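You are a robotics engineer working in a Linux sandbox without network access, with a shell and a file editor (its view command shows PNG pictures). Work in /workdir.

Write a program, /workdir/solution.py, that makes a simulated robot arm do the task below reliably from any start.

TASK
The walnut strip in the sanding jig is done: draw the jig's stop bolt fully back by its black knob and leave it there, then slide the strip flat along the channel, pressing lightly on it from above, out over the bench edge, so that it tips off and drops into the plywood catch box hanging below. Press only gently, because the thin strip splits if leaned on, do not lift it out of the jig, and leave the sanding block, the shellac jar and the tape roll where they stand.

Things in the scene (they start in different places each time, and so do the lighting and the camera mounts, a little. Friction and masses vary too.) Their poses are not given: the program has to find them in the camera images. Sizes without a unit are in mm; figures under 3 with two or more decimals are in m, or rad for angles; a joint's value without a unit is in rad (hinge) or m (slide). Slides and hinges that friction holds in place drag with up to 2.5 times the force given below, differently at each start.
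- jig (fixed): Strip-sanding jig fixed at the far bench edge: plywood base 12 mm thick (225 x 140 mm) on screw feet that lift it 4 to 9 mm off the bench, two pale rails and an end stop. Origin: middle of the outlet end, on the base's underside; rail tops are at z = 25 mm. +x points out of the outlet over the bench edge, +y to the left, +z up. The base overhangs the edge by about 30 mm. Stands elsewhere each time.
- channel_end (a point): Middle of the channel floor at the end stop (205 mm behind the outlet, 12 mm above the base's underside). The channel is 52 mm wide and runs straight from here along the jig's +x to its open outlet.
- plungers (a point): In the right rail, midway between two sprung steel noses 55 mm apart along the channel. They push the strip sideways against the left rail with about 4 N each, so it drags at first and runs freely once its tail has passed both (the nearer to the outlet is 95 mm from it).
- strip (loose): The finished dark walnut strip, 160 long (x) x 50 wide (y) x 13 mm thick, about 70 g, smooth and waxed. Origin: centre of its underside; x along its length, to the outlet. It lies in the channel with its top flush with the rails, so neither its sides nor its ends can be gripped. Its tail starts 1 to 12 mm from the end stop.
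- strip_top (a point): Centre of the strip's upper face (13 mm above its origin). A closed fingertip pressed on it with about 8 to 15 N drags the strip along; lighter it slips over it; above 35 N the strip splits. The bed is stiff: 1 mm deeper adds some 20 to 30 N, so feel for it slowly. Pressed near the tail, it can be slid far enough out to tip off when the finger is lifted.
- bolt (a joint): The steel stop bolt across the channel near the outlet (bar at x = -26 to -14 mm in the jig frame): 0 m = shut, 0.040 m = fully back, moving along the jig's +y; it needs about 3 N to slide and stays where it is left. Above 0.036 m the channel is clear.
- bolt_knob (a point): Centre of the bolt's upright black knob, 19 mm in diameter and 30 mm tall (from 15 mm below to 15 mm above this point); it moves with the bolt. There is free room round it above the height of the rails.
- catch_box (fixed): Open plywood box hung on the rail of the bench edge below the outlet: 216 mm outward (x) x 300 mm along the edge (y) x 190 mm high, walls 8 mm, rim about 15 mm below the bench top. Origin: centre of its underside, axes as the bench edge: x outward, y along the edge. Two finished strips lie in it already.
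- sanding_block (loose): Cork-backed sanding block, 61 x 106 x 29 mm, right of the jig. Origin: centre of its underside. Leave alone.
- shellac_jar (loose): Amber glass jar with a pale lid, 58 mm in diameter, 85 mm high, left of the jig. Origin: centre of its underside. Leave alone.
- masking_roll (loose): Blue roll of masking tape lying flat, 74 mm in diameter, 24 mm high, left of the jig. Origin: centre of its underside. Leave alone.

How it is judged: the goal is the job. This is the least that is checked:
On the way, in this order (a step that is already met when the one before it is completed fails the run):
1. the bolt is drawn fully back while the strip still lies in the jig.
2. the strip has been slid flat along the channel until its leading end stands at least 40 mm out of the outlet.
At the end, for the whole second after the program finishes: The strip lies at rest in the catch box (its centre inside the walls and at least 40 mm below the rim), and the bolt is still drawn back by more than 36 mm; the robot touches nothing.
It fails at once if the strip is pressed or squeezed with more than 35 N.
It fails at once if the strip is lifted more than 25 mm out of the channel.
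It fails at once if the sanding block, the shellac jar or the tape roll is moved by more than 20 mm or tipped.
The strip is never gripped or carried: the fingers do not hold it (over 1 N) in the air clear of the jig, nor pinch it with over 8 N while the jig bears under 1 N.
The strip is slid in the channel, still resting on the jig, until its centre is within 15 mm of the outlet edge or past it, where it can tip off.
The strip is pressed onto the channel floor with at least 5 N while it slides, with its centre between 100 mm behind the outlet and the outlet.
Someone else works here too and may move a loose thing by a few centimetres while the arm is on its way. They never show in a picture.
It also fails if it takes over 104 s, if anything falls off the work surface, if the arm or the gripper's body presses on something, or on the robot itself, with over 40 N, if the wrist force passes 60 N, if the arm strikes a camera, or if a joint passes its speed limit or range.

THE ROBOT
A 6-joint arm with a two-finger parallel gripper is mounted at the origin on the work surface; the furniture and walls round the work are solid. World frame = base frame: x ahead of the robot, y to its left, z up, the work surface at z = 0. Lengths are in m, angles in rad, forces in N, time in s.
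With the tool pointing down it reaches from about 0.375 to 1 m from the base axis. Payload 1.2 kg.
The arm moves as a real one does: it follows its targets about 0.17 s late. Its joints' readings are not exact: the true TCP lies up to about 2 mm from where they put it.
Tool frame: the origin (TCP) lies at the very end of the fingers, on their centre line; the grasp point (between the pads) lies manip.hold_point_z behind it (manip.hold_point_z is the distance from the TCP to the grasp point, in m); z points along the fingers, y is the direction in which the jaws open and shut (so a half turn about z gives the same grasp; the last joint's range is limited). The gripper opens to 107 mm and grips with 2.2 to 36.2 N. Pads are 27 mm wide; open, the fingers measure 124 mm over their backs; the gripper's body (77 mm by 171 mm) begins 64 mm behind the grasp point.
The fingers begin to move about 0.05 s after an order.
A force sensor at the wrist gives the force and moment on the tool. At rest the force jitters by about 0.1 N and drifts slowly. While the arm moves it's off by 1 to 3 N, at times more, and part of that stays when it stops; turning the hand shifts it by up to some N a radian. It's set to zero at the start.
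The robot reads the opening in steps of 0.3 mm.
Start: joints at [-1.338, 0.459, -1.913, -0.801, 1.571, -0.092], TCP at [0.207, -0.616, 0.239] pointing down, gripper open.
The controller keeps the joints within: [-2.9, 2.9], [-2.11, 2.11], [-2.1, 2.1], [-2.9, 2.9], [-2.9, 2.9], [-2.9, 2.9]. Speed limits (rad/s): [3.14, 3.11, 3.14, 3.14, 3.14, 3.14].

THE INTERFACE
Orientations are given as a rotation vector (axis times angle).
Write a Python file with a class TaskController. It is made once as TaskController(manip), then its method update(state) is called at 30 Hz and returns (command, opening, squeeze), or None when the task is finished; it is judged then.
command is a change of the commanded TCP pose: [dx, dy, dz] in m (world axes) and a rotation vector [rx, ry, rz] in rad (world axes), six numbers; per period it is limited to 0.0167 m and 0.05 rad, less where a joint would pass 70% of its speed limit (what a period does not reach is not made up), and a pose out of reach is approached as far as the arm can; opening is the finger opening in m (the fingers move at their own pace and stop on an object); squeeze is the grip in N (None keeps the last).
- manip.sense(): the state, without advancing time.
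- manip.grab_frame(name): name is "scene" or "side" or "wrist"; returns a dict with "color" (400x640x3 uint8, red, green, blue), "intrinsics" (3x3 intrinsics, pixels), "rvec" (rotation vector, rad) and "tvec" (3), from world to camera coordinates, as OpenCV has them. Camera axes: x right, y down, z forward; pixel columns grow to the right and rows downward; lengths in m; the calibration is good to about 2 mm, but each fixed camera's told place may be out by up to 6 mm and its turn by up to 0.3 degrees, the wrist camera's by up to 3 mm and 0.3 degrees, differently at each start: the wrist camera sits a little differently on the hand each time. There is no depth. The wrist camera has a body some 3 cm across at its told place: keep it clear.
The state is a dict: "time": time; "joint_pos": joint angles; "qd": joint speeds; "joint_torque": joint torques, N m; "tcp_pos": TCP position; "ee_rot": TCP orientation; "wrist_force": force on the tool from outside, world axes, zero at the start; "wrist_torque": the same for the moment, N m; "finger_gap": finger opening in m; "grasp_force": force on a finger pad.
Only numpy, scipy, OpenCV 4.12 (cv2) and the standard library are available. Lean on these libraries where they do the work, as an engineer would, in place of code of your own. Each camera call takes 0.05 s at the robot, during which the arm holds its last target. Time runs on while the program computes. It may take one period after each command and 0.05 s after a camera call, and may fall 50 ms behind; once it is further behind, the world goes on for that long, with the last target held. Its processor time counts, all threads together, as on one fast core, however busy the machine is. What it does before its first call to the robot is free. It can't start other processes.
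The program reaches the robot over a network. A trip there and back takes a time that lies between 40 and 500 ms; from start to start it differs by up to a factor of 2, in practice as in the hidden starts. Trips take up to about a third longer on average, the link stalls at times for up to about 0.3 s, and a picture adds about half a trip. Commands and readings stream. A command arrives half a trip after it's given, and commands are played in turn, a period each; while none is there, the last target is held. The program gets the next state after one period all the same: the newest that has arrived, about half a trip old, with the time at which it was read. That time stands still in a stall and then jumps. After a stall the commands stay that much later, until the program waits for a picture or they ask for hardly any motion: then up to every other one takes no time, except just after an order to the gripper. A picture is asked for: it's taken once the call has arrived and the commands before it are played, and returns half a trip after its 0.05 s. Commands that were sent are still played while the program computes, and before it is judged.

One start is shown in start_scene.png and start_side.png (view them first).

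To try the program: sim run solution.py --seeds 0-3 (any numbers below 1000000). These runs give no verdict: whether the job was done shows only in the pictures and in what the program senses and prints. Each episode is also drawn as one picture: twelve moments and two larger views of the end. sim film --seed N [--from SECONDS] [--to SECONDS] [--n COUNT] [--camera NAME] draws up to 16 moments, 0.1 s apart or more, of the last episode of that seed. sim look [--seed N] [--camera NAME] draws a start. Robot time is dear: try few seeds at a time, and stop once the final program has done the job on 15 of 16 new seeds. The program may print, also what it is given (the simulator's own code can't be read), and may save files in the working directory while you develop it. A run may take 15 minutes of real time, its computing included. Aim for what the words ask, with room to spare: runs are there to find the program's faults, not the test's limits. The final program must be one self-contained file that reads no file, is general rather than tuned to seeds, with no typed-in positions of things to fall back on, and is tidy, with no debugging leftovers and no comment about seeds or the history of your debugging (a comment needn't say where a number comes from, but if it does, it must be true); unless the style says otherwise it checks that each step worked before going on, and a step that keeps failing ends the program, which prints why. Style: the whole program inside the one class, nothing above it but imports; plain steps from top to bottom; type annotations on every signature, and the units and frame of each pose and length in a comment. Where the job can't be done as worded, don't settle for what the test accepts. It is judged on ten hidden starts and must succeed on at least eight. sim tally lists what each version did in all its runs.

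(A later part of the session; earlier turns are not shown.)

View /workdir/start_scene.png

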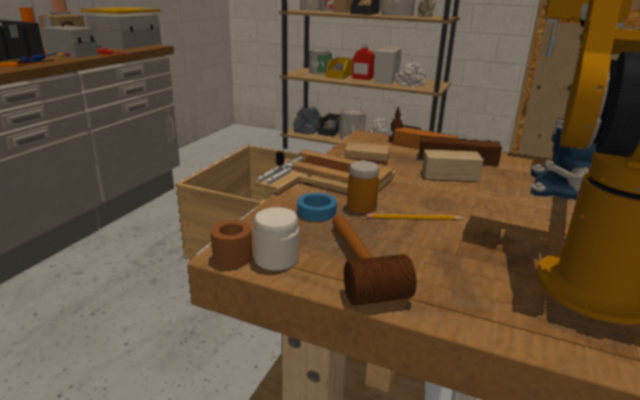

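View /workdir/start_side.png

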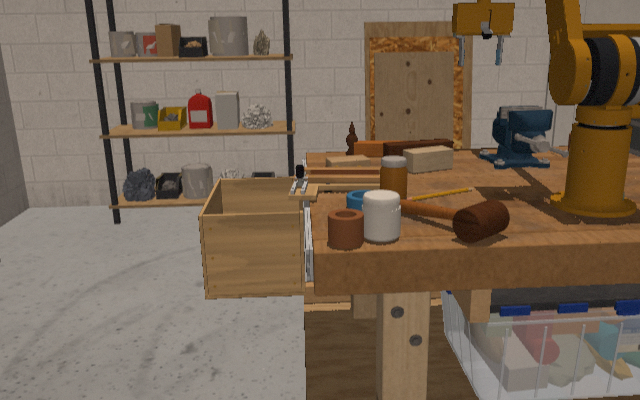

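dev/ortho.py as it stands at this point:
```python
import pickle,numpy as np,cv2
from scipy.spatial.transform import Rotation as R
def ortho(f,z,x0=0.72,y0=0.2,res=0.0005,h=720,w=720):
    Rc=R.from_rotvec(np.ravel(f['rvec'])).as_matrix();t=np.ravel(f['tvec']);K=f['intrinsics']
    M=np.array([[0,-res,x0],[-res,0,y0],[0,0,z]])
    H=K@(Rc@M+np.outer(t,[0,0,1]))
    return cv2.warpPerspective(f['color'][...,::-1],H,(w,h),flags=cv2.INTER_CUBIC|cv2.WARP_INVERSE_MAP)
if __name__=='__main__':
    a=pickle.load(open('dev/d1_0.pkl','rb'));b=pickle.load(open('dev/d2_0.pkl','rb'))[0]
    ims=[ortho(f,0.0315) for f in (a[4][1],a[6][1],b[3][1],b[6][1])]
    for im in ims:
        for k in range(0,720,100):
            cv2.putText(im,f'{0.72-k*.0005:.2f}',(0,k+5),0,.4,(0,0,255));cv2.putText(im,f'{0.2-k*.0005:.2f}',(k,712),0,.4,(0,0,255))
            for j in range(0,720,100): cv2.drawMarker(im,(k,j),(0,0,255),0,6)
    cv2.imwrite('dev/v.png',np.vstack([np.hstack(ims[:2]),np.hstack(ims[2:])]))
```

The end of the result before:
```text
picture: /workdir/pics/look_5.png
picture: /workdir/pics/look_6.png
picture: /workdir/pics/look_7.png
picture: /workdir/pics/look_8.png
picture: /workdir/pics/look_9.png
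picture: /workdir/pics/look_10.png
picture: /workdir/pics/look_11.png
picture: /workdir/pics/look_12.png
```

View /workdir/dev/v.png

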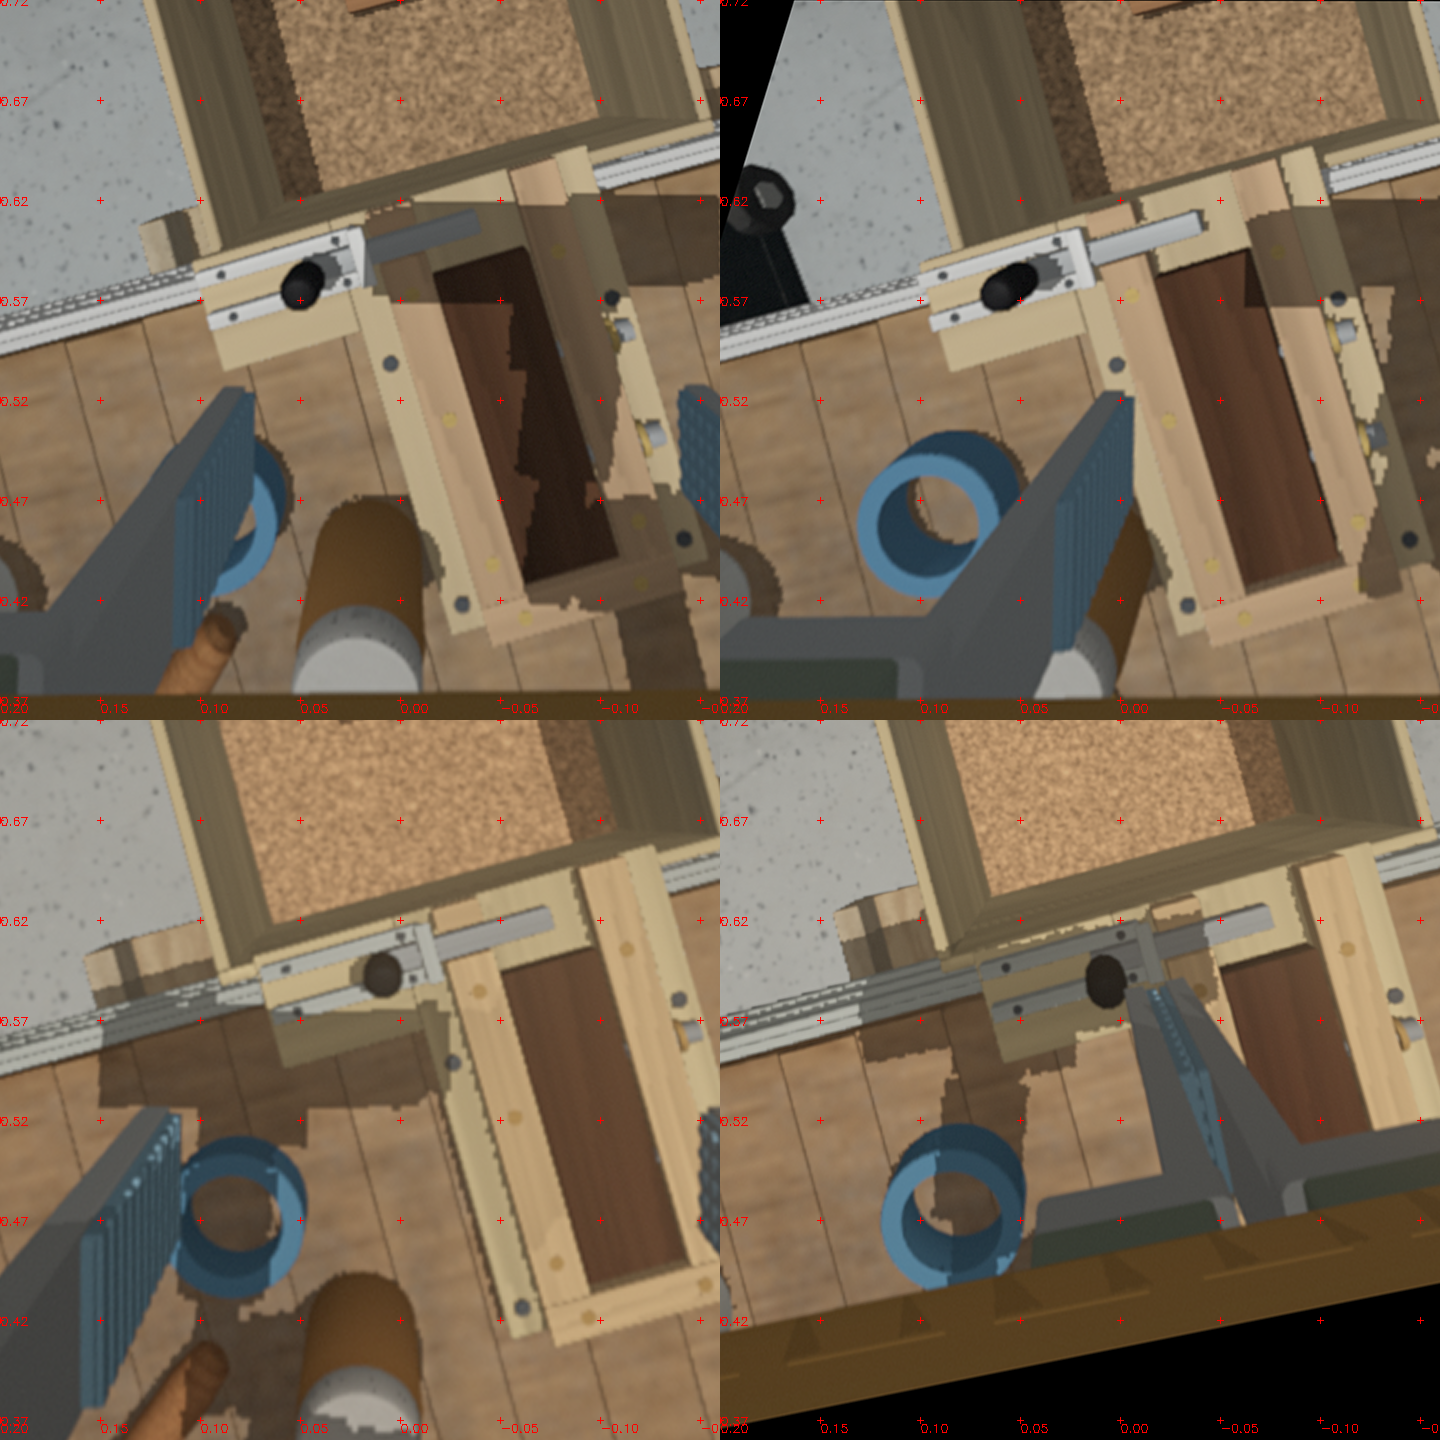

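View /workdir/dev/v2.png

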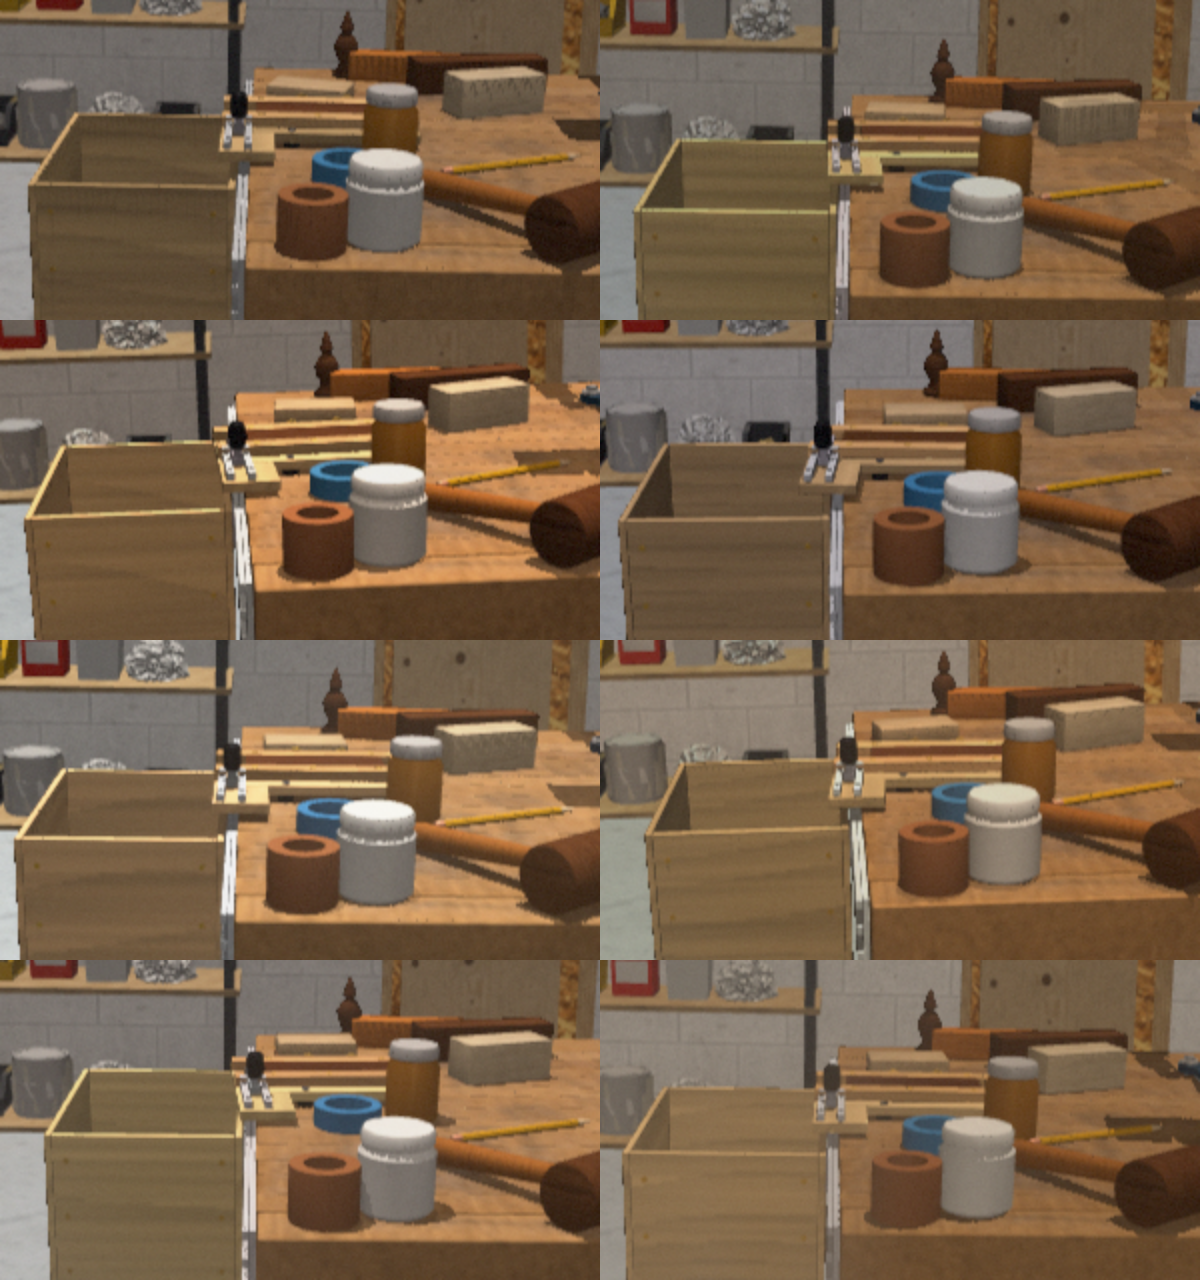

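```bash
cd /workdir; cat > dev/t1.py <<'E'
import pickle,numpy as np,cv2,sys
sys.path.insert(0,'dev')
from ortho import *
np.set_printoptions(precision=4,suppress=True)
a=pickle.load(open('dev/d1_0.pkl','rb'));b=pickle.load(open('dev/d2_0.pkl','rb'))[0]
ims=[]
for f in (a[3][1],a[4][1],b[3][1]):
    L=np.log(cv2.GaussianBlur(f['color'].astype(np.float32),(0,0),0.7)+4)
    g=L[...,0]-1.15*L[...,1]
    ims.append(np.hstack([f['color'][...,::-1],cv2.cvtColor(np.clip((g+0.9)*255,0,255).astype(np.uint8),cv2.COLOR_GRAY2BGR)]))
cv2.imwrite('dev/v.png',np.vstack(ims))
def tri(fs,guess):
    A=np.zeros((3,3));B=np.zeros(3)
    for f in fs:
        Rc=R.from_rotvec(np.ravel(f['rvec'])).as_matrix();t=np.ravel(f['tvec']);K=f['intrinsics']
        u=K@(Rc@guess+t);u=u[:2]/u[2]
        g=f['color'].max(2); x,y=u.astype(int); w=g[y-25:y+25,x-25:x+25]
        m=cv2.morphologyEx((w<w.min()+35).astype(np.uint8),cv2.MORPH_OPEN,np.ones((5,5)))
        n,l,st,c=cv2.connectedComponentsWithStats(m);k=1+np.argmin(np.linalg.norm(c[1:]-25,axis=1));c=c[k]+[x-25,y-25]
        d=Rc.T@np.linalg.solve(K,[*c,1]);d/=np.linalg.norm(d);C=-Rc.T@t
        P=np.eye(3)-np.outer(d,d);A+=P;B+=P@C;print(u,c,st[k],w.min())
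    return np.linalg.solve(A,B)
print(tri([a[i][1] for i in (3,4,5,6)],np.array([.585,.045,.055])))
print(tri([b[i][1] for i in (2,3,5,6)],np.array([.595,.008,.055])))
E
python3 dev/t1.py
```

View /workdir/dev/v.png

```text
[279.2579 126.5866] [279.79  127.605] [ 18  19  16  16 200] 6
[265.5639 182.0116] [266.599 182.25 ] [ 15  13  23  25 404] 9
[363.609  176.2705] [363.3468 176.0213] [ 14  13  24  25 470] 8
[168.1569 179.7367] [169.7048 180.492 ] [ 12  15  30  24 498] 7
[0.5839 0.0448 0.0522]
[ 88.8775 258.0459] [ 87.2157 257.7288] [ 12  16  25  18 306] 7
[325.7843 179.275 ] [324.4789 176.6092] [ 16  13  18  20 284] 54
[453.6059 134.3321] [453.8247 129.3131] [  10    1   36   39 1038] 53
[321.93   229.9569] [321.3117 226.0998] [ 14   8  24  29 571] 31
[0.5975 0.0092 0.0547]
```

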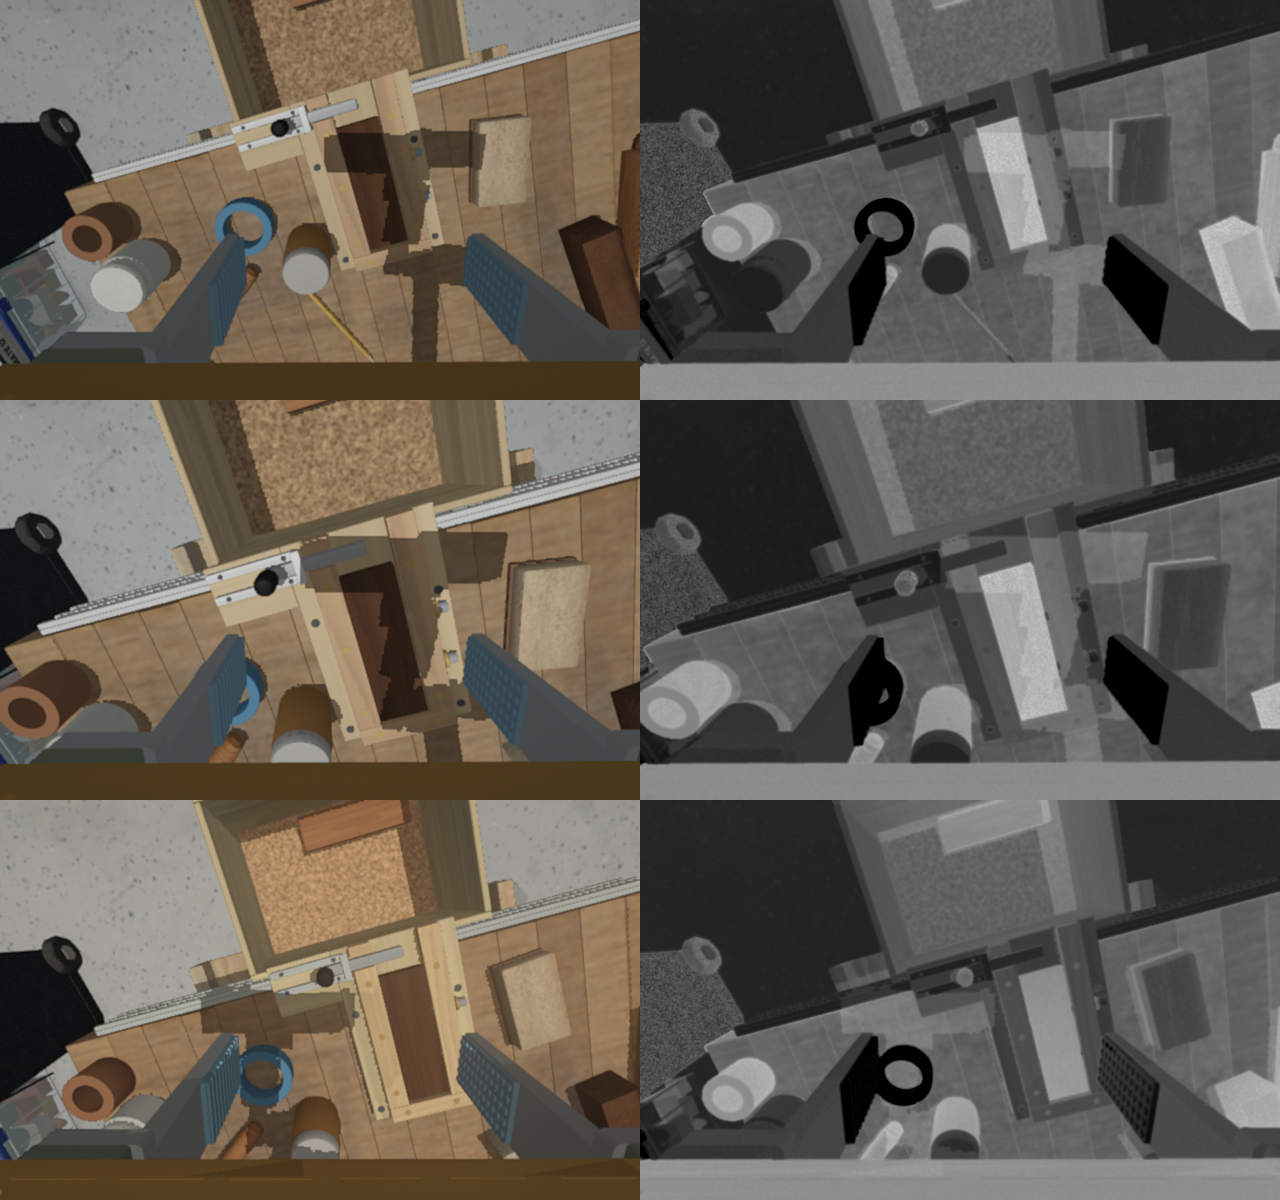

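```bash
cd /workdir; cat > solution.py <<'E'
from collections.abc import Generator, Iterator
from typing import Any

import cv2
import numpy as np
from scipy.spatial.transform import Rotation


class TaskController:
    """Draws the jig's bolt, then strokes the strip along the channel into the box.

    Lengths are in m, angles in rad, forces in N and times in s. "World" is the
    robot's base frame. "Jig" has its origin under the middle of the outlet, x out
    of the outlet and y to the left; heights (z) are world heights in both.
    A "place" is (x, y, yaw) in the world.

    Each step is a generator that yields one command per period. The arm cannot
    reach the channel with its hand upright, so the hand leans, fingertips towards
    the base, and the strip is moved in strokes over the channel's outer half.
    """

    PERIOD = 1 / 30  # s

    # The arm's links, m.
    SHOULDER_Z = 0.2636  # world height of the shoulder axis
    SIDE_OFFSET = 0.060  # from the base axis to the plane in which the wrist moves
    WRIST_LINK = 0.1538  # from the end of the forearm to the tool axis
    TOOL_LENGTH = 0.2178  # from there to the TCP
    MIN_FOLD = 0.472  # least shoulder-to-wrist distance used; the elbow stops at 0.463
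    TIP_HALF_WIDTH = 0.0135  # from the TCP to the fingertip's edge, along tool x

    # The jig and the strip, jig frame, m.
    STRIP_LENGTH = 0.160
    CHANNEL_WIDTH = 0.052
    STRIP_TOP_Z = 0.0315  # with the screw feet at mid height
    STRIP_START_X = -0.1185  # strip's centre, middle of its starting range
    KNOB_X, KNOB_Y, KNOB_Z = -0.020, 0.082, 0.053  # knob's centre, bolt shut
    KNOB_DIAMETER, KNOB_HEIGHT = 0.019, 0.030
    BOLT_TRAVEL = 0.040
    BOLT_CLEAR = 0.037  # least travel accepted as fully back
    BOX_FLOOR_Z = -0.195

    # The strokes: x of the fingertip and of the strip's centre, jig frame, m.
    STROKE_FIRST_X, STROKE_LAST_X = -0.098, -0.015
    TIP_OFF_X = 0.020
    PRESS = 12.0  # N
    PRESS_LIMIT = 26.0  # N; the finger is lifted at once above this
    BED_STIFFNESS = 25e3  # N/m

    MIN_MATCH = 0.6  # least normalised correlation that counts as seen

    def __init__(self, manip: Any) -> None:
        self.manip = manip
        self.state: dict = manip.sense()
        self.pos = np.array(self.state["tcp_pos"])  # commanded TCP position, world, m
        self.rot = Rotation.from_rotvec(self.state["ee_rot"])  # commanded tool to world
        self.opening = 0.107  # commanded finger opening, m
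        self.squeeze = 15.0  # N
        self.jig = np.zeros(3)  # place of the jig frame, set by measure_jig
        self.knob_y = 0.0  # where the knob was first seen, jig frame, m
        self.top_z: float | None = None  # strip's top as felt, world, m
        self.steps = self.run()

    def update(self, state: dict) -> tuple[np.ndarray, float, float] | None:
        self.state = state
        return next(self.steps, None)

    # ------------------------------------------------------------------ the job

    def run(self) -> Iterator[tuple]:
        try:
            yield from self.find_jig()
            first_frame = yield from self.measure_jig()
            frame = yield from self.draw_bolt(first_frame)
            frame = yield from self.slide_strip_out(frame)
            self.check_result(first_frame, frame)
            print("Done: the bolt is back and the strip lies in the box.")
        except RuntimeError as error:
            print(f"Stopped: {error}.")
            yield from self.glide(self.pos + [0, 0, 0.05], self.rot, 0.08)

    def find_jig(self) -> Iterator[tuple]:
        """Look down on the bench, ahead first, for a dark strip with a knob beside it."""
        radius, height = 0.58, 0.30  # TCP from the base axis and above the bench, m
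        for bearing in (0.0, 0.4, -0.4):
            halfway = (bearing + np.arctan2(self.pos[1], self.pos[0])) / 2
            for angle in (halfway, bearing):
                pos = np.array([radius * np.cos(angle), radius * np.sin(angle), height])
                yield from self.glide(pos, self.hand(angle, 0.0), 0.3)
            yield from self.settle()
            score, self.jig = self.search_jig(self.manip.grab_frame("wrist"), bearing)
            if score > self.MIN_MATCH:
                return
        raise RuntimeError("the jig was not found")

    def measure_jig(self) -> Generator[tuple, None, dict]:
        """Refine the jig frame: the strip gives its axis, the knob the outlet's x."""
        self.view_pos = self.to_world(-0.015, 0.015, 0.25)  # TCP for pictures, world, m
        self.view_rot = self.hand(self.jig[2], 0.0)
        frame = yield from self.look()
        fits = []
        for turn in np.arange(-0.08, 0.081, 0.004):
            place = self.shifted(self.jig, self.STRIP_START_X, 0.0) + [0, 0, turn]
            score, offset = self.peak(self.match_strip(frame, place, (0.025, 0.015), 5e-4), 5e-4)
            fits.append((score, self.shifted(place, offset[0] - self.STRIP_START_X, offset[1])))
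        score, self.jig = max(fits, key=lambda fit: fit[0])
        if score < self.MIN_MATCH:
            raise RuntimeError("the strip was not seen in the channel")
        knob_x, self.knob_y = self.locate_knob(frame)
        self.jig = self.shifted(self.jig, knob_x - self.KNOB_X, 0.0)
        print(f"Outlet at {self.jig[:2].round(4)} m, heading {self.jig[2]:.3f} rad.")
        return frame

    def draw_bolt(self, frame: dict) -> Generator[tuple, None, dict]:
        """Pull the knob until a picture shows the bolt fully back; return that picture."""
        for _ in range(3):
            yield from self.pull_knob(*self.locate_knob(frame))
            frame = yield from self.look()
            travel = self.locate_knob(frame)[1] - self.knob_y  # m
            print(f"Bolt drawn by {travel * 1e3:.1f} mm.")
            if travel > self.BOLT_CLEAR:
                return frame
        raise RuntimeError("the bolt would not go fully back")

    def pull_knob(self, x: float, y: float) -> Iterator[tuple]:
        """Grip the knob at (x, y) (jig frame, m) and draw it until its stop is felt."""
        hold = self.to_world(x, y + 0.001, self.KNOB_Z + 0.008)  # grasp point, world, m
        rot = self.leaning_hand(hold - [0.01, 0, 0.01])
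        tcp = hold + rot.apply([0, 0, self.manip.hold_point_z])  # world, m
        self.opening = 0.042
        yield from self.move(tcp + [0, 0, 0.035], rot, 0.18)
        yield from self.move(tcp, rot, 0.04)
        rest = yield from self.resting_force()
        self.opening = 0.0
        yield from self.wait(1.2)
        if abs(self.state["finger_gap"] - self.KNOB_DIAMETER) < 0.004:
            back = self.jig_axis(1)
            to_go = self.knob_y + self.BOLT_TRAVEL - y  # m
            yield from self.move(tcp + max(to_go - 0.008, 0.0) * back, rot, 0.025)
            while (self.pos - tcp) @ back < to_go + 0.007:
                if (rest - self.state["wrist_force"]) @ back > 14.0:
                    break
                yield self.command(self.pos + 0.003 * self.PERIOD * back, rot)
            yield from self.wait(0.4)
        self.opening = 0.042
        yield from self.wait(0.8)
        yield from self.glide(self.pos + [0, 0, 0.04], rot, 0.08)

    def slide_strip_out(self, frame: dict) -> Generator[tuple, None, dict]:
        """Stroke the strip until a picture shows the channel empty; return that picture."""
        strip_x = self.locate_strip(frame)
        if strip_x is None:
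            raise RuntimeError("the strip was not seen in the channel")
        for _ in range(4):
            print(f"Strip's centre at {strip_x * 1e3:.0f} mm from the outlet.")
            start = max(self.STROKE_FIRST_X, strip_x - self.STRIP_LENGTH / 2 + 0.015)
            end = min(self.STROKE_LAST_X, start + max(self.TIP_OFF_X - strip_x, 0.010))
            yield from self.stroke(start, end)
            frame = yield from self.look()
            strip_x = self.locate_strip(frame)
            if strip_x is None:
                return frame
        raise RuntimeError("the strip would not leave the channel")

    def stroke(self, start: float, end: float) -> Iterator[tuple]:
        """Press the closed fingertips on the strip and drag from start to end (jig x, m)."""
        top_z, gap = (self.STRIP_TOP_Z, 0.007) if self.top_z is None else (self.top_z, 0.002)
        contact = self.to_world(start, 0.0, top_z)  # fingertips' lower edge, world, m
        ahead = self.jig_axis(0)
        rot = self.leaning_hand(contact - self.TIP_HALF_WIDTH * ahead)
        edge = rot.apply([self.TIP_HALF_WIDTH, 0, 0])  # from the TCP to that edge, world, m
        self.opening = 0.0
        yield from self.glide(contact - edge + [0, 0, 0.04], rot, 0.18)
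        yield from self.move(contact - edge + [0, 0, gap], rot, 0.05)
        rest = yield from self.resting_force()

        # Feel for the strip, slowly enough that the link's delay adds only a few N.
        while (self.state["wrist_force"] - rest)[2] < 3.0:
            if self.pos[2] + edge[2] < top_z - 0.008:
                raise RuntimeError("the fingertips did not meet the strip")
            yield self.command(self.pos - [0, 0, 0.0007 * self.PERIOD], rot)
        yield from self.wait(0.5)
        yield from self.press_along(np.zeros(3), 1.2, rest)
        self.top_z = self.pos[2] + edge[2] + self.PRESS / self.BED_STIFFNESS

        speed = 0.012  # m/s
        yield from self.press_along(speed * ahead, (end - start) / speed, rest)
        yield from self.glide(self.pos + [0, 0, 0.05], rot, 0.05)

    def press_along(self, velocity: np.ndarray, duration: float, rest: np.ndarray) -> Iterator[tuple]:
        """Move at velocity (world, m/s), holding the press above the resting force (world, N)."""
        gain = 0.9  # share of the force error removed per second
        for _ in range(round(duration / self.PERIOD)):
            press = (self.state["wrist_force"] - rest)[2]
            if press > self.PRESS_LIMIT:
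                yield self.command(self.pos + [0, 0, 0.002], self.rot)
                return
            rise = gain * (press - self.PRESS) / self.BED_STIFFNESS  # m/s
            yield self.command(self.pos + (velocity + [0, 0, rise]) * self.PERIOD, self.rot)

    def check_result(self, before: dict, after: dict) -> None:
        """Check that the bolt is still back and that something new lies in the box."""
        if self.locate_knob(after)[1] - self.knob_y < self.BOLT_CLEAR:
            raise RuntimeError("the bolt has moved from its stop")
        floor = self.shifted(self.jig, 0.085, 0.0)  # place of the box's floor
        pixel = 0.002  # m
        old, new = (
            cv2.blur(self.top_view(frame, floor, self.BOX_FLOOR_Z, (0.105, 0.15), pixel), (4, 4))
            for frame in (before, after)
        )
        changed_area = np.count_nonzero(np.abs(new - old).max(axis=2) > 0.3) * pixel**2  # m^2
        if changed_area < 6e-4:
            raise RuntimeError("the strip left the channel but was not seen in the box")

    # ------------------------------------------------------------------- seeing

    def look(self) -> Generator[tuple, None, dict]:
        """Take a wrist picture from the viewing pose, always the same one."""
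        self.opening = 0.107
        yield from self.move(self.view_pos, self.view_rot, 0.18)
        return self.manip.grab_frame("wrist")

    def search_jig(self, frame: dict, bearing: float) -> tuple[float, np.ndarray]:
        """Best score and place of the jig below the hand, with its outlet facing outwards."""
        pixel, span = 0.002, (0.2, 0.2)  # m
        fits = []
        for yaw in bearing + np.arange(-0.8, 0.81, 0.05):
            place = np.array([self.pos[0], self.pos[1], yaw])
            knob_place = self.shifted(place, self.KNOB_X - self.STRIP_START_X, self.KNOB_Y)
            strip = self.match_strip(frame, place, span, pixel)
            knob = cv2.dilate(self.match_knob(frame, knob_place, span, pixel), np.ones((13, 13)))
            score, offset = self.peak((2 * strip + knob) / 3, pixel)
            fits.append((score, self.shifted(place, offset[0] - self.STRIP_START_X, offset[1])))
        return max(fits, key=lambda fit: fit[0])

    def locate_strip(self, frame: dict) -> float | None:
        """Jig x (m) of the strip's centre, or None if the channel is empty."""
        middle = -0.055  # of the range searched, jig x, m
        place = self.shifted(self.jig, middle, 0.0)
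        score, offset = self.peak(self.match_strip(frame, place, (0.08, 0.003), 0.001), 0.001)
        return middle + offset[0] if score > self.MIN_MATCH else None

    def locate_knob(self, frame: dict) -> np.ndarray:
        """The knob's (x, y), jig frame, m."""
        pixel = 0.00025  # m
        knob = np.array([self.KNOB_X, self.KNOB_Y + self.BOLT_TRAVEL / 2])
        for span in ((0.018, 0.032), (0.003, 0.003)):
            scores = self.match_knob(frame, self.shifted(self.jig, *knob), span, pixel)
            score, offset = self.peak(scores, pixel)
            knob = knob + offset
        if score < self.MIN_MATCH:
            raise RuntimeError("the bolt's knob was not seen")
        return knob

    def match_strip(self, frame: dict, place: np.ndarray, span: tuple, pixel: float) -> np.ndarray:
        """Match of the strip at offsets up to span (x, y in m) from place, pixel (m) apart."""
        half = np.array([self.STRIP_LENGTH, self.CHANNEL_WIDTH]) / 2  # m
        border = 0.012  # m
        size = 2 * np.rint(half / pixel).astype(int) + 1
        template = np.pad(np.ones(size[::-1], np.float32), round(border / pixel))
        view = self.top_view(frame, place, self.STRIP_TOP_Z, half + border + span, pixel)
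        walnut = view[..., 0] - 1.15 * view[..., 1]  # red and dark; shadows change it little
        return cv2.matchTemplate(walnut, template, cv2.TM_CCOEFF_NORMED)

    def match_knob(self, frame: dict, place: np.ndarray, span: tuple, pixel: float) -> np.ndarray:
        """Match of the knob's dark outline; the arguments are as for match_strip."""
        camera = -Rotation.from_rotvec(np.ravel(frame["rvec"])).inv().apply(np.ravel(frame["tvec"]))
        sight = Rotation.from_euler("z", -place[2]).apply([*place[:2], self.KNOB_Z] - camera)
        lean = sight[:2] / sight[2] * self.KNOB_HEIGHT / 2  # an end face's apparent shift, m
        half = self.KNOB_DIAMETER / 2 + np.abs(lean) + 0.004  # m
        centre = np.rint(half / pixel).astype(int)
        shift = np.rint(lean / pixel).astype(int)
        template = np.ones(2 * centre[::-1] + 1, np.float32)
        cv2.line(template, centre - shift, centre + shift, 0.0, round(self.KNOB_DIAMETER / pixel))
        view = self.top_view(frame, place, self.KNOB_Z, half + span, pixel)
        return cv2.matchTemplate(view[..., 0].copy(), template, cv2.TM_CCOEFF_NORMED)

    @staticmethod
    def top_view(frame: dict, place: np.ndarray, z: float, span: Any, pixel: float) -> np.ndarray:
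        """Log colour of the plane at world height z (m), span (x, y in m) each way from place.

        Columns run along the place's x and rows along its y, pixel (m) apart.
        """
        centre = np.rint(np.asarray(span) / pixel).astype(int)
        axes = Rotation.from_euler("z", place[2]).as_matrix()[:, :2] * pixel
        to_world = np.column_stack([axes, [*place[:2], z] - axes @ centre])
        to_camera = Rotation.from_rotvec(np.ravel(frame["rvec"])).as_matrix() @ to_world
        to_camera[:, 2] += np.ravel(frame["tvec"])
        view = cv2.warpPerspective(
            frame["color"],
            frame["intrinsics"] @ to_camera,
            2 * centre + 1,
            flags=cv2.INTER_LINEAR | cv2.WARP_INVERSE_MAP,
            borderMode=cv2.BORDER_REPLICATE,
        )
        return np.log(view.astype(np.float32) + 8)

    @staticmethod
    def peak(scores: np.ndarray, pixel: float) -> tuple[float, np.ndarray]:
        """The best score and its (x, y) offset (m) from the middle of the map."""
        _, score, _, index = cv2.minMaxLoc(scores)
        return score, (index - (np.array(scores.shape[::-1]) - 1) / 2) * pixel

    # ----------------------------------------------------------------- geometry

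    @staticmethod
    def shifted(place: np.ndarray, x: float, y: float) -> np.ndarray:
        """The place moved by (x, y) (m) along its own axes."""
        return place + Rotation.from_euler("z", place[2]).apply([x, y, 0.0])

    def to_world(self, x: float, y: float, z: float) -> np.ndarray:
        """World position (m) of a point given in the jig frame (m)."""
        return np.array([*self.shifted(self.jig, x, y)[:2], z])

    def jig_axis(self, index: int) -> np.ndarray:
        """The jig's x (0) or y (1) axis as a world direction."""
        return Rotation.from_euler("z", self.jig[2]).as_matrix()[:, index]

    @staticmethod
    def hand(yaw: float, lean: float) -> Rotation:
        """Tool to world: pointing down, tool x heading yaw, the wrist leant that way (rad)."""
        return Rotation.from_euler("ZYX", [yaw, lean, np.pi])

    def leaning_hand(self, tcp: np.ndarray) -> Rotation:
        """The most upright hand, square to the jig, that reaches tcp (world, m)."""
        for lean in np.arange(0.0, 0.66, 0.02):
            rot = self.hand(self.jig[2], lean)
            tool_axis = rot.apply([0, 0, 1])
            root = tcp - self.TOOL_LENGTH * tool_axis  # where the wrist link ends, world, m
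            base = np.arctan2(root[1], root[0]) - np.arcsin(self.SIDE_OFFSET / np.hypot(*root[:2]))
            side = np.array([-np.sin(base), np.cos(base), 0.0])
            link = np.cross(tool_axis, side)
            wrist = root - self.WRIST_LINK * link / np.linalg.norm(link) - self.SIDE_OFFSET * side
            if np.linalg.norm(wrist - [0, 0, self.SHOULDER_Z]) > self.MIN_FOLD:
                return rot
        raise RuntimeError("the jig stands too near the arm's base")

    # ------------------------------------------------------------------- moving

    def command(self, pos: np.ndarray, rot: Rotation) -> tuple[np.ndarray, float, float]:
        """One period's command that takes the target to pos (world, m) and rot (tool to world)."""
        change = np.concatenate([pos - self.pos, (rot * self.rot.inv()).as_rotvec()])
        self.pos, self.rot = pos, rot
        return change, self.opening, self.squeeze

    def glide(self, pos: np.ndarray, rot: Rotation, speed: float) -> Iterator[tuple]:
        """Ease the target straight to pos (world, m) and rot at a mean speed (m/s)."""
        start_pos, start_rot = self.pos, self.rot
        turn = (rot * start_rot.inv()).as_rotvec()
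        duration = max(np.linalg.norm(pos - start_pos) / speed, np.linalg.norm(turn) / 0.6, 0.3)
        for phase in np.linspace(0, np.pi, round(duration / self.PERIOD) + 1)[1:]:
            share = (1 - np.cos(phase)) / 2
            step_rot = Rotation.from_rotvec(share * turn) * start_rot
            yield self.command(start_pos + share * (pos - start_pos), step_rot)

    def move(self, pos: np.ndarray, rot: Rotation, speed: float) -> Iterator[tuple]:
        """As glide, then wait for the arm to arrive."""
        yield from self.glide(pos, rot, speed)
        yield from self.settle()

    def settle(self) -> Iterator[tuple]:
        """Wait until the readings show the arm still and at its target."""
        for _ in range(round(3.0 / self.PERIOD)):
            yield self.command(self.pos, self.rot)
            miss = np.linalg.norm(self.state["tcp_pos"] - self.pos)  # m
            if miss < 0.003 and np.abs(self.state["qd"]).max() < 0.005:
                return
        raise RuntimeError(f"the arm stayed {miss * 1e3:.1f} mm from its target")

    def wait(self, duration: float) -> Iterator[tuple]:
        """Hold the target for duration (s)."""
        for _ in range(round(duration / self.PERIOD)):
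            yield self.command(self.pos, self.rot)

    def resting_force(self) -> Generator[tuple, None, np.ndarray]:
        """The mean wrist force (world, N) while the arm stands free."""
        samples = []
        for command in self.wait(0.3):
            yield command
            samples.append(self.state["wrist_force"])
        return np.mean(samples, axis=0)
E
cat > dev/off.py <<'E'
import pickle,numpy as np,sys,time
sys.path.insert(0,'.')
from solution import TaskController as T
np.set_printoptions(precision=4,suppress=True)
a=pickle.load(open('dev/d1_0.pkl','rb'));b=pickle.load(open('dev/d2_0.pkl','rb'))[0]
for n,f,s in (a[2],a[3],a[4],a[6],b[2],b[3]):
    class M:
        def sense(self): return s
    c=T(M());t=time.process_time();sc,c.jig=c.search_jig(f,0);print(sc,c.jig,time.process_time()-t)
    try: print(c.locate_knob(f),c.locate_strip(f),c.match_knob(f,c.shifted(c.jig,*c.locate_knob(f)),(.003,.003),.00025).max())
    except RuntimeError as e: print(e)
    print(c.leaning_hand(c.to_world(-.111,0,.0315)).as_euler('ZYX'),c.leaning_hand(c.to_world(-.03,.082,.05)).as_euler('ZYX'))
E
python3 dev/off.py
cat > dev/tail.py <<'E'

import pickle, glob
Base=TaskController
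class TaskController(Base):
    def __init__(s,m):
        s.frames=[]; s.log=[]
        class W:
            hold_point_z=m.hold_point_z
            def sense(_): return m.sense()
            def grab_frame(_,n):
                f=m.grab_frame(n); s.frames.append(f); return f
        super().__init__(W())
    def update(s,st):
        r=super().update(st)
        g=s.steps; names=[]
        while g is not None and hasattr(g,'gi_code'): names.append(g.gi_code.co_name); g=g.gi_yieldfrom
        s.log.append((st,s.pos.copy(),'/'.join(names[1:])))
        if r is None:
            k=len(glob.glob('dev/r_*.pkl')); print('log',k,'top',s.top_z,'knob_y',s.knob_y)
            pickle.dump((s.frames,s.log,s.jig,s.knob_y),open(f'dev/r_{k}.pkl','wb'))
        return r
E
cat > dev/plot.py <<'E'
import pickle,sys,numpy as np,cv2
from scipy.spatial.transform import Rotation as R
rows=[]
for k in sys.argv[1:]:
    fr,log,jig,ky=pickle.load(open(f'dev/r_{k}.pkl','rb'))
    Rj=R.from_euler('z',-jig[2]);t=np.array([l[0]['time'] for l in log]);F=Rj.apply([l[0]['wrist_force'] for l in log])
    im=np.full((300,1600,3),255,np.uint8);X=lambda t:t*1600/max(75,log[-1][0]['time']);Y=lambda f:170-f*5.5
    for f in range(-20,31,5): cv2.line(im,(0,int(Y(f))),(1600,int(Y(f))),(220,220,220));cv2.putText(im,str(f),(0,int(Y(f))),0,.35,(0,0,0))
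    for x in range(0,104,5): cv2.putText(im,str(x),(int(X(x)),297),0,.35,(0,0,0))
    for i,c in enumerate([(0,0,255),(0,160,0),(255,0,0)]): cv2.polylines(im,[np.c_[X(t),Y(F[:,i])].astype(np.int32)],0,c)
    cv2.polylines(im,[np.c_[X(t),Y(np.array([l[0]['finger_gap']*1e3 for l in log]))].astype(np.int32)],0,(0,0,0))
    cv2.putText(im,k,(40,20),0,.6,(0,0,0));rows.append(im)
cv2.imwrite('dev/v.png',np.vstack(rows))
E
```

```text
0.5905217528343201 [ 0.6282 -0.0047  0.5   ] 0.13018350000000012
[-0.017  0.067] None 0.7485832
[0.5    0.48   3.1416] [0.5    0.3    3.1416]
0.8366116881370544 [ 0.6246 -0.0296  0.3   ] 0.10383545999999999
[-0.017  0.082] -0.119 0.8382658
[0.3    0.48   3.1416] [0.3    0.24   3.1416]
0.8207290172576904 [ 0.6286 -0.0343  0.25  ] 0.10748438699999996
[-0.0225  0.0863] -0.119 0.83278924
[0.25   0.46   3.1416] [0.25   0.22   3.1416]
0.858496904373169 [ 0.625  -0.0285  0.3   ] 0.09898106399999995
[-0.0173  0.08  ] -0.119 0.81945485
[0.3    0.48   3.1416] [0.3    0.24   3.1416]
0.5797632336616516 [ 0.6139 -0.3753  0.2   ] 0.09494477599999995
the bolt's knob was not seen
[0.2    0.     3.1416] [0.2    0.     3.1416]
0.8735885620117188 [ 0.638  -0.0675  0.25  ] 0.09709853600000007
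[-0.0195  0.0848] -0.119 0.83539546
[0.25   0.42   3.1416] [0.25   0.18   3.1416]
```

```bash
cd /workdir; sed -i 's/MIN_MATCH = 0.6 /MIN_MATCH = 0.65 /' solution.py; cat solution.py dev/tail.py > dev/logged.py; sim run dev/logged.py --seeds 0; python3 dev/plot.py 0
```

View /workdir/dev/v.png

```text
seed 0: ran (16.67 s, 0.24 s of it while the program computed)
  peaks (forces smoothed over 0.04 s; joint_speed as a share of its limit): {'wrist_N': 28.03, 'joint_speed': 0.27}
  printed:
    Outlet at [ 0.6285 -0.029 ] m, heading 0.296 rad.
    Stopped: the arm stayed 3.2 mm from its target.
    log 0 top None knob_y 0.0815
seed 0 drawn, picture: /workdir/pics/film_4_0.png
1 run
```

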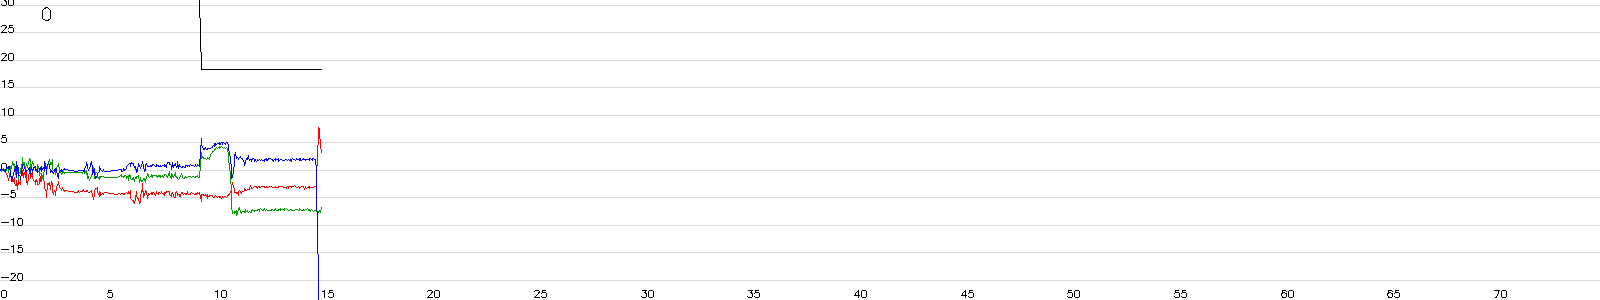

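```bash
cd /workdir; cat > dev/dump.py <<'E'
import pickle,sys,numpy as np
from scipy.spatial.transform import Rotation as R
np.set_printoptions(precision=2,suppress=True,linewidth=200)
fr,log,jig,ky=pickle.load(open(f'dev/r_{sys.argv[1]}.pkl','rb'));Rj=R.from_euler('z',-jig[2]);o=np.r_[jig[:2],0]
for s,p,n in log[::int(sys.argv[4])]:
    if float(sys.argv[2])<s['time']<float(sys.argv[3]): print(f"{s['time']:.2f}",Rj.apply(p-o)*1e3,Rj.apply(s['tcp_pos']-p)*1e3,Rj.apply(s['wrist_force']),f"{s['finger_gap']*1e3:.1f} {s['grasp_force']:.1f} {s['joint_pos'][2]:.3f}",n.split('/',1)[-1])
E
python3 dev/dump.py 0 5 15 6; sim film --seed 0 --from 8 --to 14 --n 4 --camera wrist
```

```text
5.68 [-18.61  19.44 238.94] [ 0.33 -4.67 11.78] [-4.24 -1.21  0.17] 106.7 0.0 -2.013 pull_knob/move/glide
5.86 [-19.62  34.96 201.01] [  1.34 -20.21  49.69] [-4.27 -0.99  0.03] 106.1 0.0 -2.013 pull_knob/move/glide
6.08 [-20.98  55.73 150.24] [  2.88 -39.08  94.81] [-4.28 -0.88  1.15] 66.9 0.0 -2.016 pull_knob/move/glide
6.28 [-22.17  73.82 106.04] [  3.31 -45.83 111.63] [-5.94 -1.3   0.91] 42.6 0.0 -2.028 pull_knob/move/glide
6.44 [-22.72  82.31  85.28] [  2.78 -40.58  98.62] [-5.13 -1.1  -0.23] 42.0 0.0 -2.038 pull_knob/move/glide
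6.67 [-22.73  82.5   84.83] [  1.18 -18.52  45.13] [-3.83 -1.86  1.11] 42.0 0.0 -2.042 pull_knob/move/settle
6.88 [-22.73  82.5   84.83] [-0.99 -3.89  9.22] [-3.86 -1.58  1.16] 42.0 0.0 -2.038 pull_knob/move/settle
7.08 [-22.73  82.5   84.83] [-0.25 -0.42  1.11] [-4.28 -1.18  0.75] 42.0 0.0 -2.034 pull_knob/move/settle
7.27 [-22.73  82.5   84.32] [ 0.18 -0.46  1.8 ] [-4.63 -0.99  0.62] 42.0 0.0 -2.034 pull_knob/move/glide
7.48 [-22.73  82.5   77.27] [ 0.17 -0.34  8.68] [-4.09 -1.05  0.64] 42.0 0.0 -2.034 pull_knob/move/glide
7.65 [-22.73  82.5   65.22] [ 0.11 -0.22 20.24] [-4.41 -1.3   0.82] 42.0 0.0 -2.034 pull_knob/move/glide
7.83 [-22.73  82.5   54.23] [ 0.69 -0.36 29.01] [-4.05 -0.96  0.69] 42.0 0.0 -2.034 pull_knob/move/glide
8.08 [-22.73  82.5   49.83] [ 0.19 -0.19 20.77] [-4.02 -0.84  0.97] 42.0 0.0 -2.038 pull_knob/move/glide
8.28 [-22.73  82.5   49.83] [-0.12 -0.13  9.15] [-3.95 -1.19  0.5 ] 42.0 0.0 -2.042 pull_knob/move/settle
8.47 [-22.73  82.5   49.83] [-0.19 -0.06  1.87] [-4.75 -1.15  0.7 ] 42.0 0.0 -2.043 pull_knob/move/settle
8.68 [-22.73  82.5   49.83] [ 0.13 -0.13  0.81] [-4.39 -1.27  0.55] 42.0 0.0 -2.044 pull_knob/resting_force
8.87 [-22.73  82.5   49.83] [ 0.13 -0.19  0.78] [-4.39 -1.11  0.57] 42.0 0.0 -2.044 pull_knob/resting_force
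9.07 [-22.73  82.5   49.83] [ 0.06 -0.14  0.56] [-4.33 -1.26  0.87] 42.0 0.0 -2.044 pull_knob/wait
9.27 [-22.73  82.5   49.83] [-0.   -0.09  0.47] [-4.05 -1.26  0.85] 42.0 0.0 -2.044 pull_knob/wait
9.45 [-22.73  82.5   49.83] [0.02 1.09 0.37] [-4.4   2.78  4.59] 18.2 15.0 -2.044 pull_knob/wait
9.66 [-22.73  82.5   49.83] [0.02 1.11 0.35] [-4.73  1.88  3.74] 18.2 15.0 -2.044 pull_knob/wait
9.88 [-22.73  82.5   49.83] [-0.01  1.1   0.34] [-4.65  2.64  3.85] 18.2 15.0 -2.044 pull_knob/wait
10.07 [-22.73  82.5   49.83] [0.02 1.12 0.32] [-5.07  3.75  4.78] 18.2 15.0 -2.044 pull_knob/wait
10.27 [-22.73  83.37  49.83] [0.01 0.2  0.33] [-4.81  4.31  4.65] 18.2 15.0 -2.044 pull_knob/move/glide
10.47 [-22.73  87.66  49.83] [-0.01 -4.1   0.32] [-4.95  3.83  4.92] 18.2 15.0 -2.044 pull_knob/move/glide
10.68 [-22.73  94.57  49.83] [  0.01 -10.98   0.33] [-4.81  3.81  4.93] 18.2 15.0 -2.044 pull_knob/move/glide
10.87 [-22.73 102.43  49.83] [ -0.02 -18.75   0.39] [-2.93 -6.57 -1.5 ] 18.2 15.0 -2.045 pull_knob/move/glide
11.07 [-22.73 109.34  49.83] [  0.08 -21.48   0.3 ] [-4.21 -7.41  2.13] 18.2 15.0 -2.047 pull_knob/move/glide
11.20 [-22.73 113.63  49.83] [  0.12 -21.37   0.3 ] [-4.11 -6.94  1.9 ] 18.2 15.0 -2.049 pull_knob/move/glide
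11.47 [-22.73 114.5   49.83] [  0.24 -11.92   0.28] [-3.35 -7.64  0.84] 18.2 15.0 -2.054 pull_knob/move/settle
11.67 [-22.73 114.5   49.83] [ 0.29 -6.34  0.27] [-3.62 -7.78  2.21] 18.2 15.0 -2.056 pull_knob/move/settle
11.86 [-22.73 114.5   49.83] [ 0.35 -3.66  0.33] [-3.29 -7.15  2.14] 18.2 15.0 -2.057 pull_knob/move/settle
12.08 [-22.73 114.5   49.83] [ 0.32 -3.22  0.29] [-3.24 -7.35  1.97] 18.2 15.0 -2.058 pull_knob/move/settle
12.25 [-22.73 114.5   49.83] [ 0.34 -3.22  0.27] [-2.98 -7.24  1.85] 18.2 15.0 -2.058 pull_knob/move/settle
12.47 [-22.73 114.5   49.83] [ 0.34 -3.24  0.3 ] [-3.24 -7.13  2.11] 18.2 15.0 -2.058 pull_knob/move/settle
12.64 [-22.73 114.5   49.83] [ 0.36 -3.22  0.29] [-3.04 -7.32  2.03] 18.2 15.0 -2.058 pull_knob/move/settle
12.87 [-22.73 114.5   49.83] [ 0.33 -3.2   0.28] [-3.22 -7.33  1.89] 18.2 15.0 -2.058 pull_knob/move/settle
13.07 [-22.73 114.5   49.83] [ 0.33 -3.2   0.28] [-3.04 -7.3   1.52] 18.2 15.0 -2.058 pull_knob/move/settle
13.23 [-22.73 114.5   49.83] [ 0.29 -3.22  0.26] [-3.04 -7.18  1.78] 18.2 15.0 -2.058 pull_knob/move/settle
13.47 [-22.73 114.5   49.83] [ 0.32 -3.24  0.26] [-2.98 -7.09  1.64] 18.2 15.0 -2.058 pull_knob/move/settle
13.67 [-22.73 114.5   49.83] [ 0.31 -3.2   0.3 ] [-2.92 -7.21  1.78] 18.2 15.0 -2.058 pull_knob/move/settle
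13.88 [-22.73 114.5   49.83] [ 0.35 -3.24  0.3 ] [-3.18 -7.22  1.98] 18.2 15.0 -2.058 pull_knob/move/settle
14.07 [-22.73 114.5   49.83] [ 0.32 -3.21  0.27] [-3.14 -7.22  1.81] 18.2 15.0 -2.058 pull_knob/move/settle
14.27 [-22.73 114.5   49.83] [ 0.34 -3.22  0.28] [-3.5  -7.36  2.  ] 18.2 15.0 -2.058 pull_knob/move/settle
14.47 [-22.73 114.5   51.18] [ 0.35 -3.19 -1.08] [-3.15 -7.34  1.9 ] 18.2 15.0 -2.058 glide
14.67 [-22.73 114.5   68.69] [  0.3   -3.24 -18.62] [-3.19 -7.41  2.02] 18.2 15.0 -2.058 glide
14.88 [-22.73 114.5   91.76] [  0.2   -2.89 -41.35] [  2.23  -7.75 -10.26] 18.2 15.0 -2.058 glide
picture: /workdir/pics/part_0_0.png
```

```bash
cd /workdir; python3 - <<'E'
s=open('solution.py').read()
old=s[s.index("            yield from self.move(tcp + max(to_go"):s.index("        self.opening = 0.042\n        yield from self.wait(0.8)")]
new='''            yield from self.glide(tcp + max(to_go - 0.004, 0.0) * back, rot, 0.02)
            # The arm gives about 1 mm per 2 N sideways, so the target must overrun the stop.
            while (self.pos - tcp) @ back < to_go + 0.012:
                if (rest - self.state["wrist_force"]) @ back > 12.0:
                    break
                yield self.command(self.pos + 0.004 * self.PERIOD * back, rot)
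            yield from self.wait(0.5)
            yield from self.glide(self.pos - 0.005 * back, rot, 0.02)
'''
s=s.replace(old,new)
open('solution.py','w').write(s)
E
cat solution.py dev/tail.py > dev/logged.py; sim run dev/logged.py --seeds 0; python3 dev/plot.py 1
```

View /workdir/dev/v.png

```text
seed 0: ran (45.05 s, 0.24 s of it while the program computed)
  peaks (forces smoothed over 0.04 s; joint_speed as a share of its limit): {'wrist_N': 20.56, 'joint_speed': 0.27}
  printed:
    Outlet at [ 0.6285 -0.029 ] m, heading 0.296 rad.
    Bolt drawn by 35.8 mm.
    Bolt drawn by 35.8 mm.
    Bolt drawn by 35.8 mm.
    Stopped: the bolt would not go fully back.
    log 1 top None knob_y 0.0815
seed 0 drawn, picture: /workdir/pics/film_5_0.png
1 run
```

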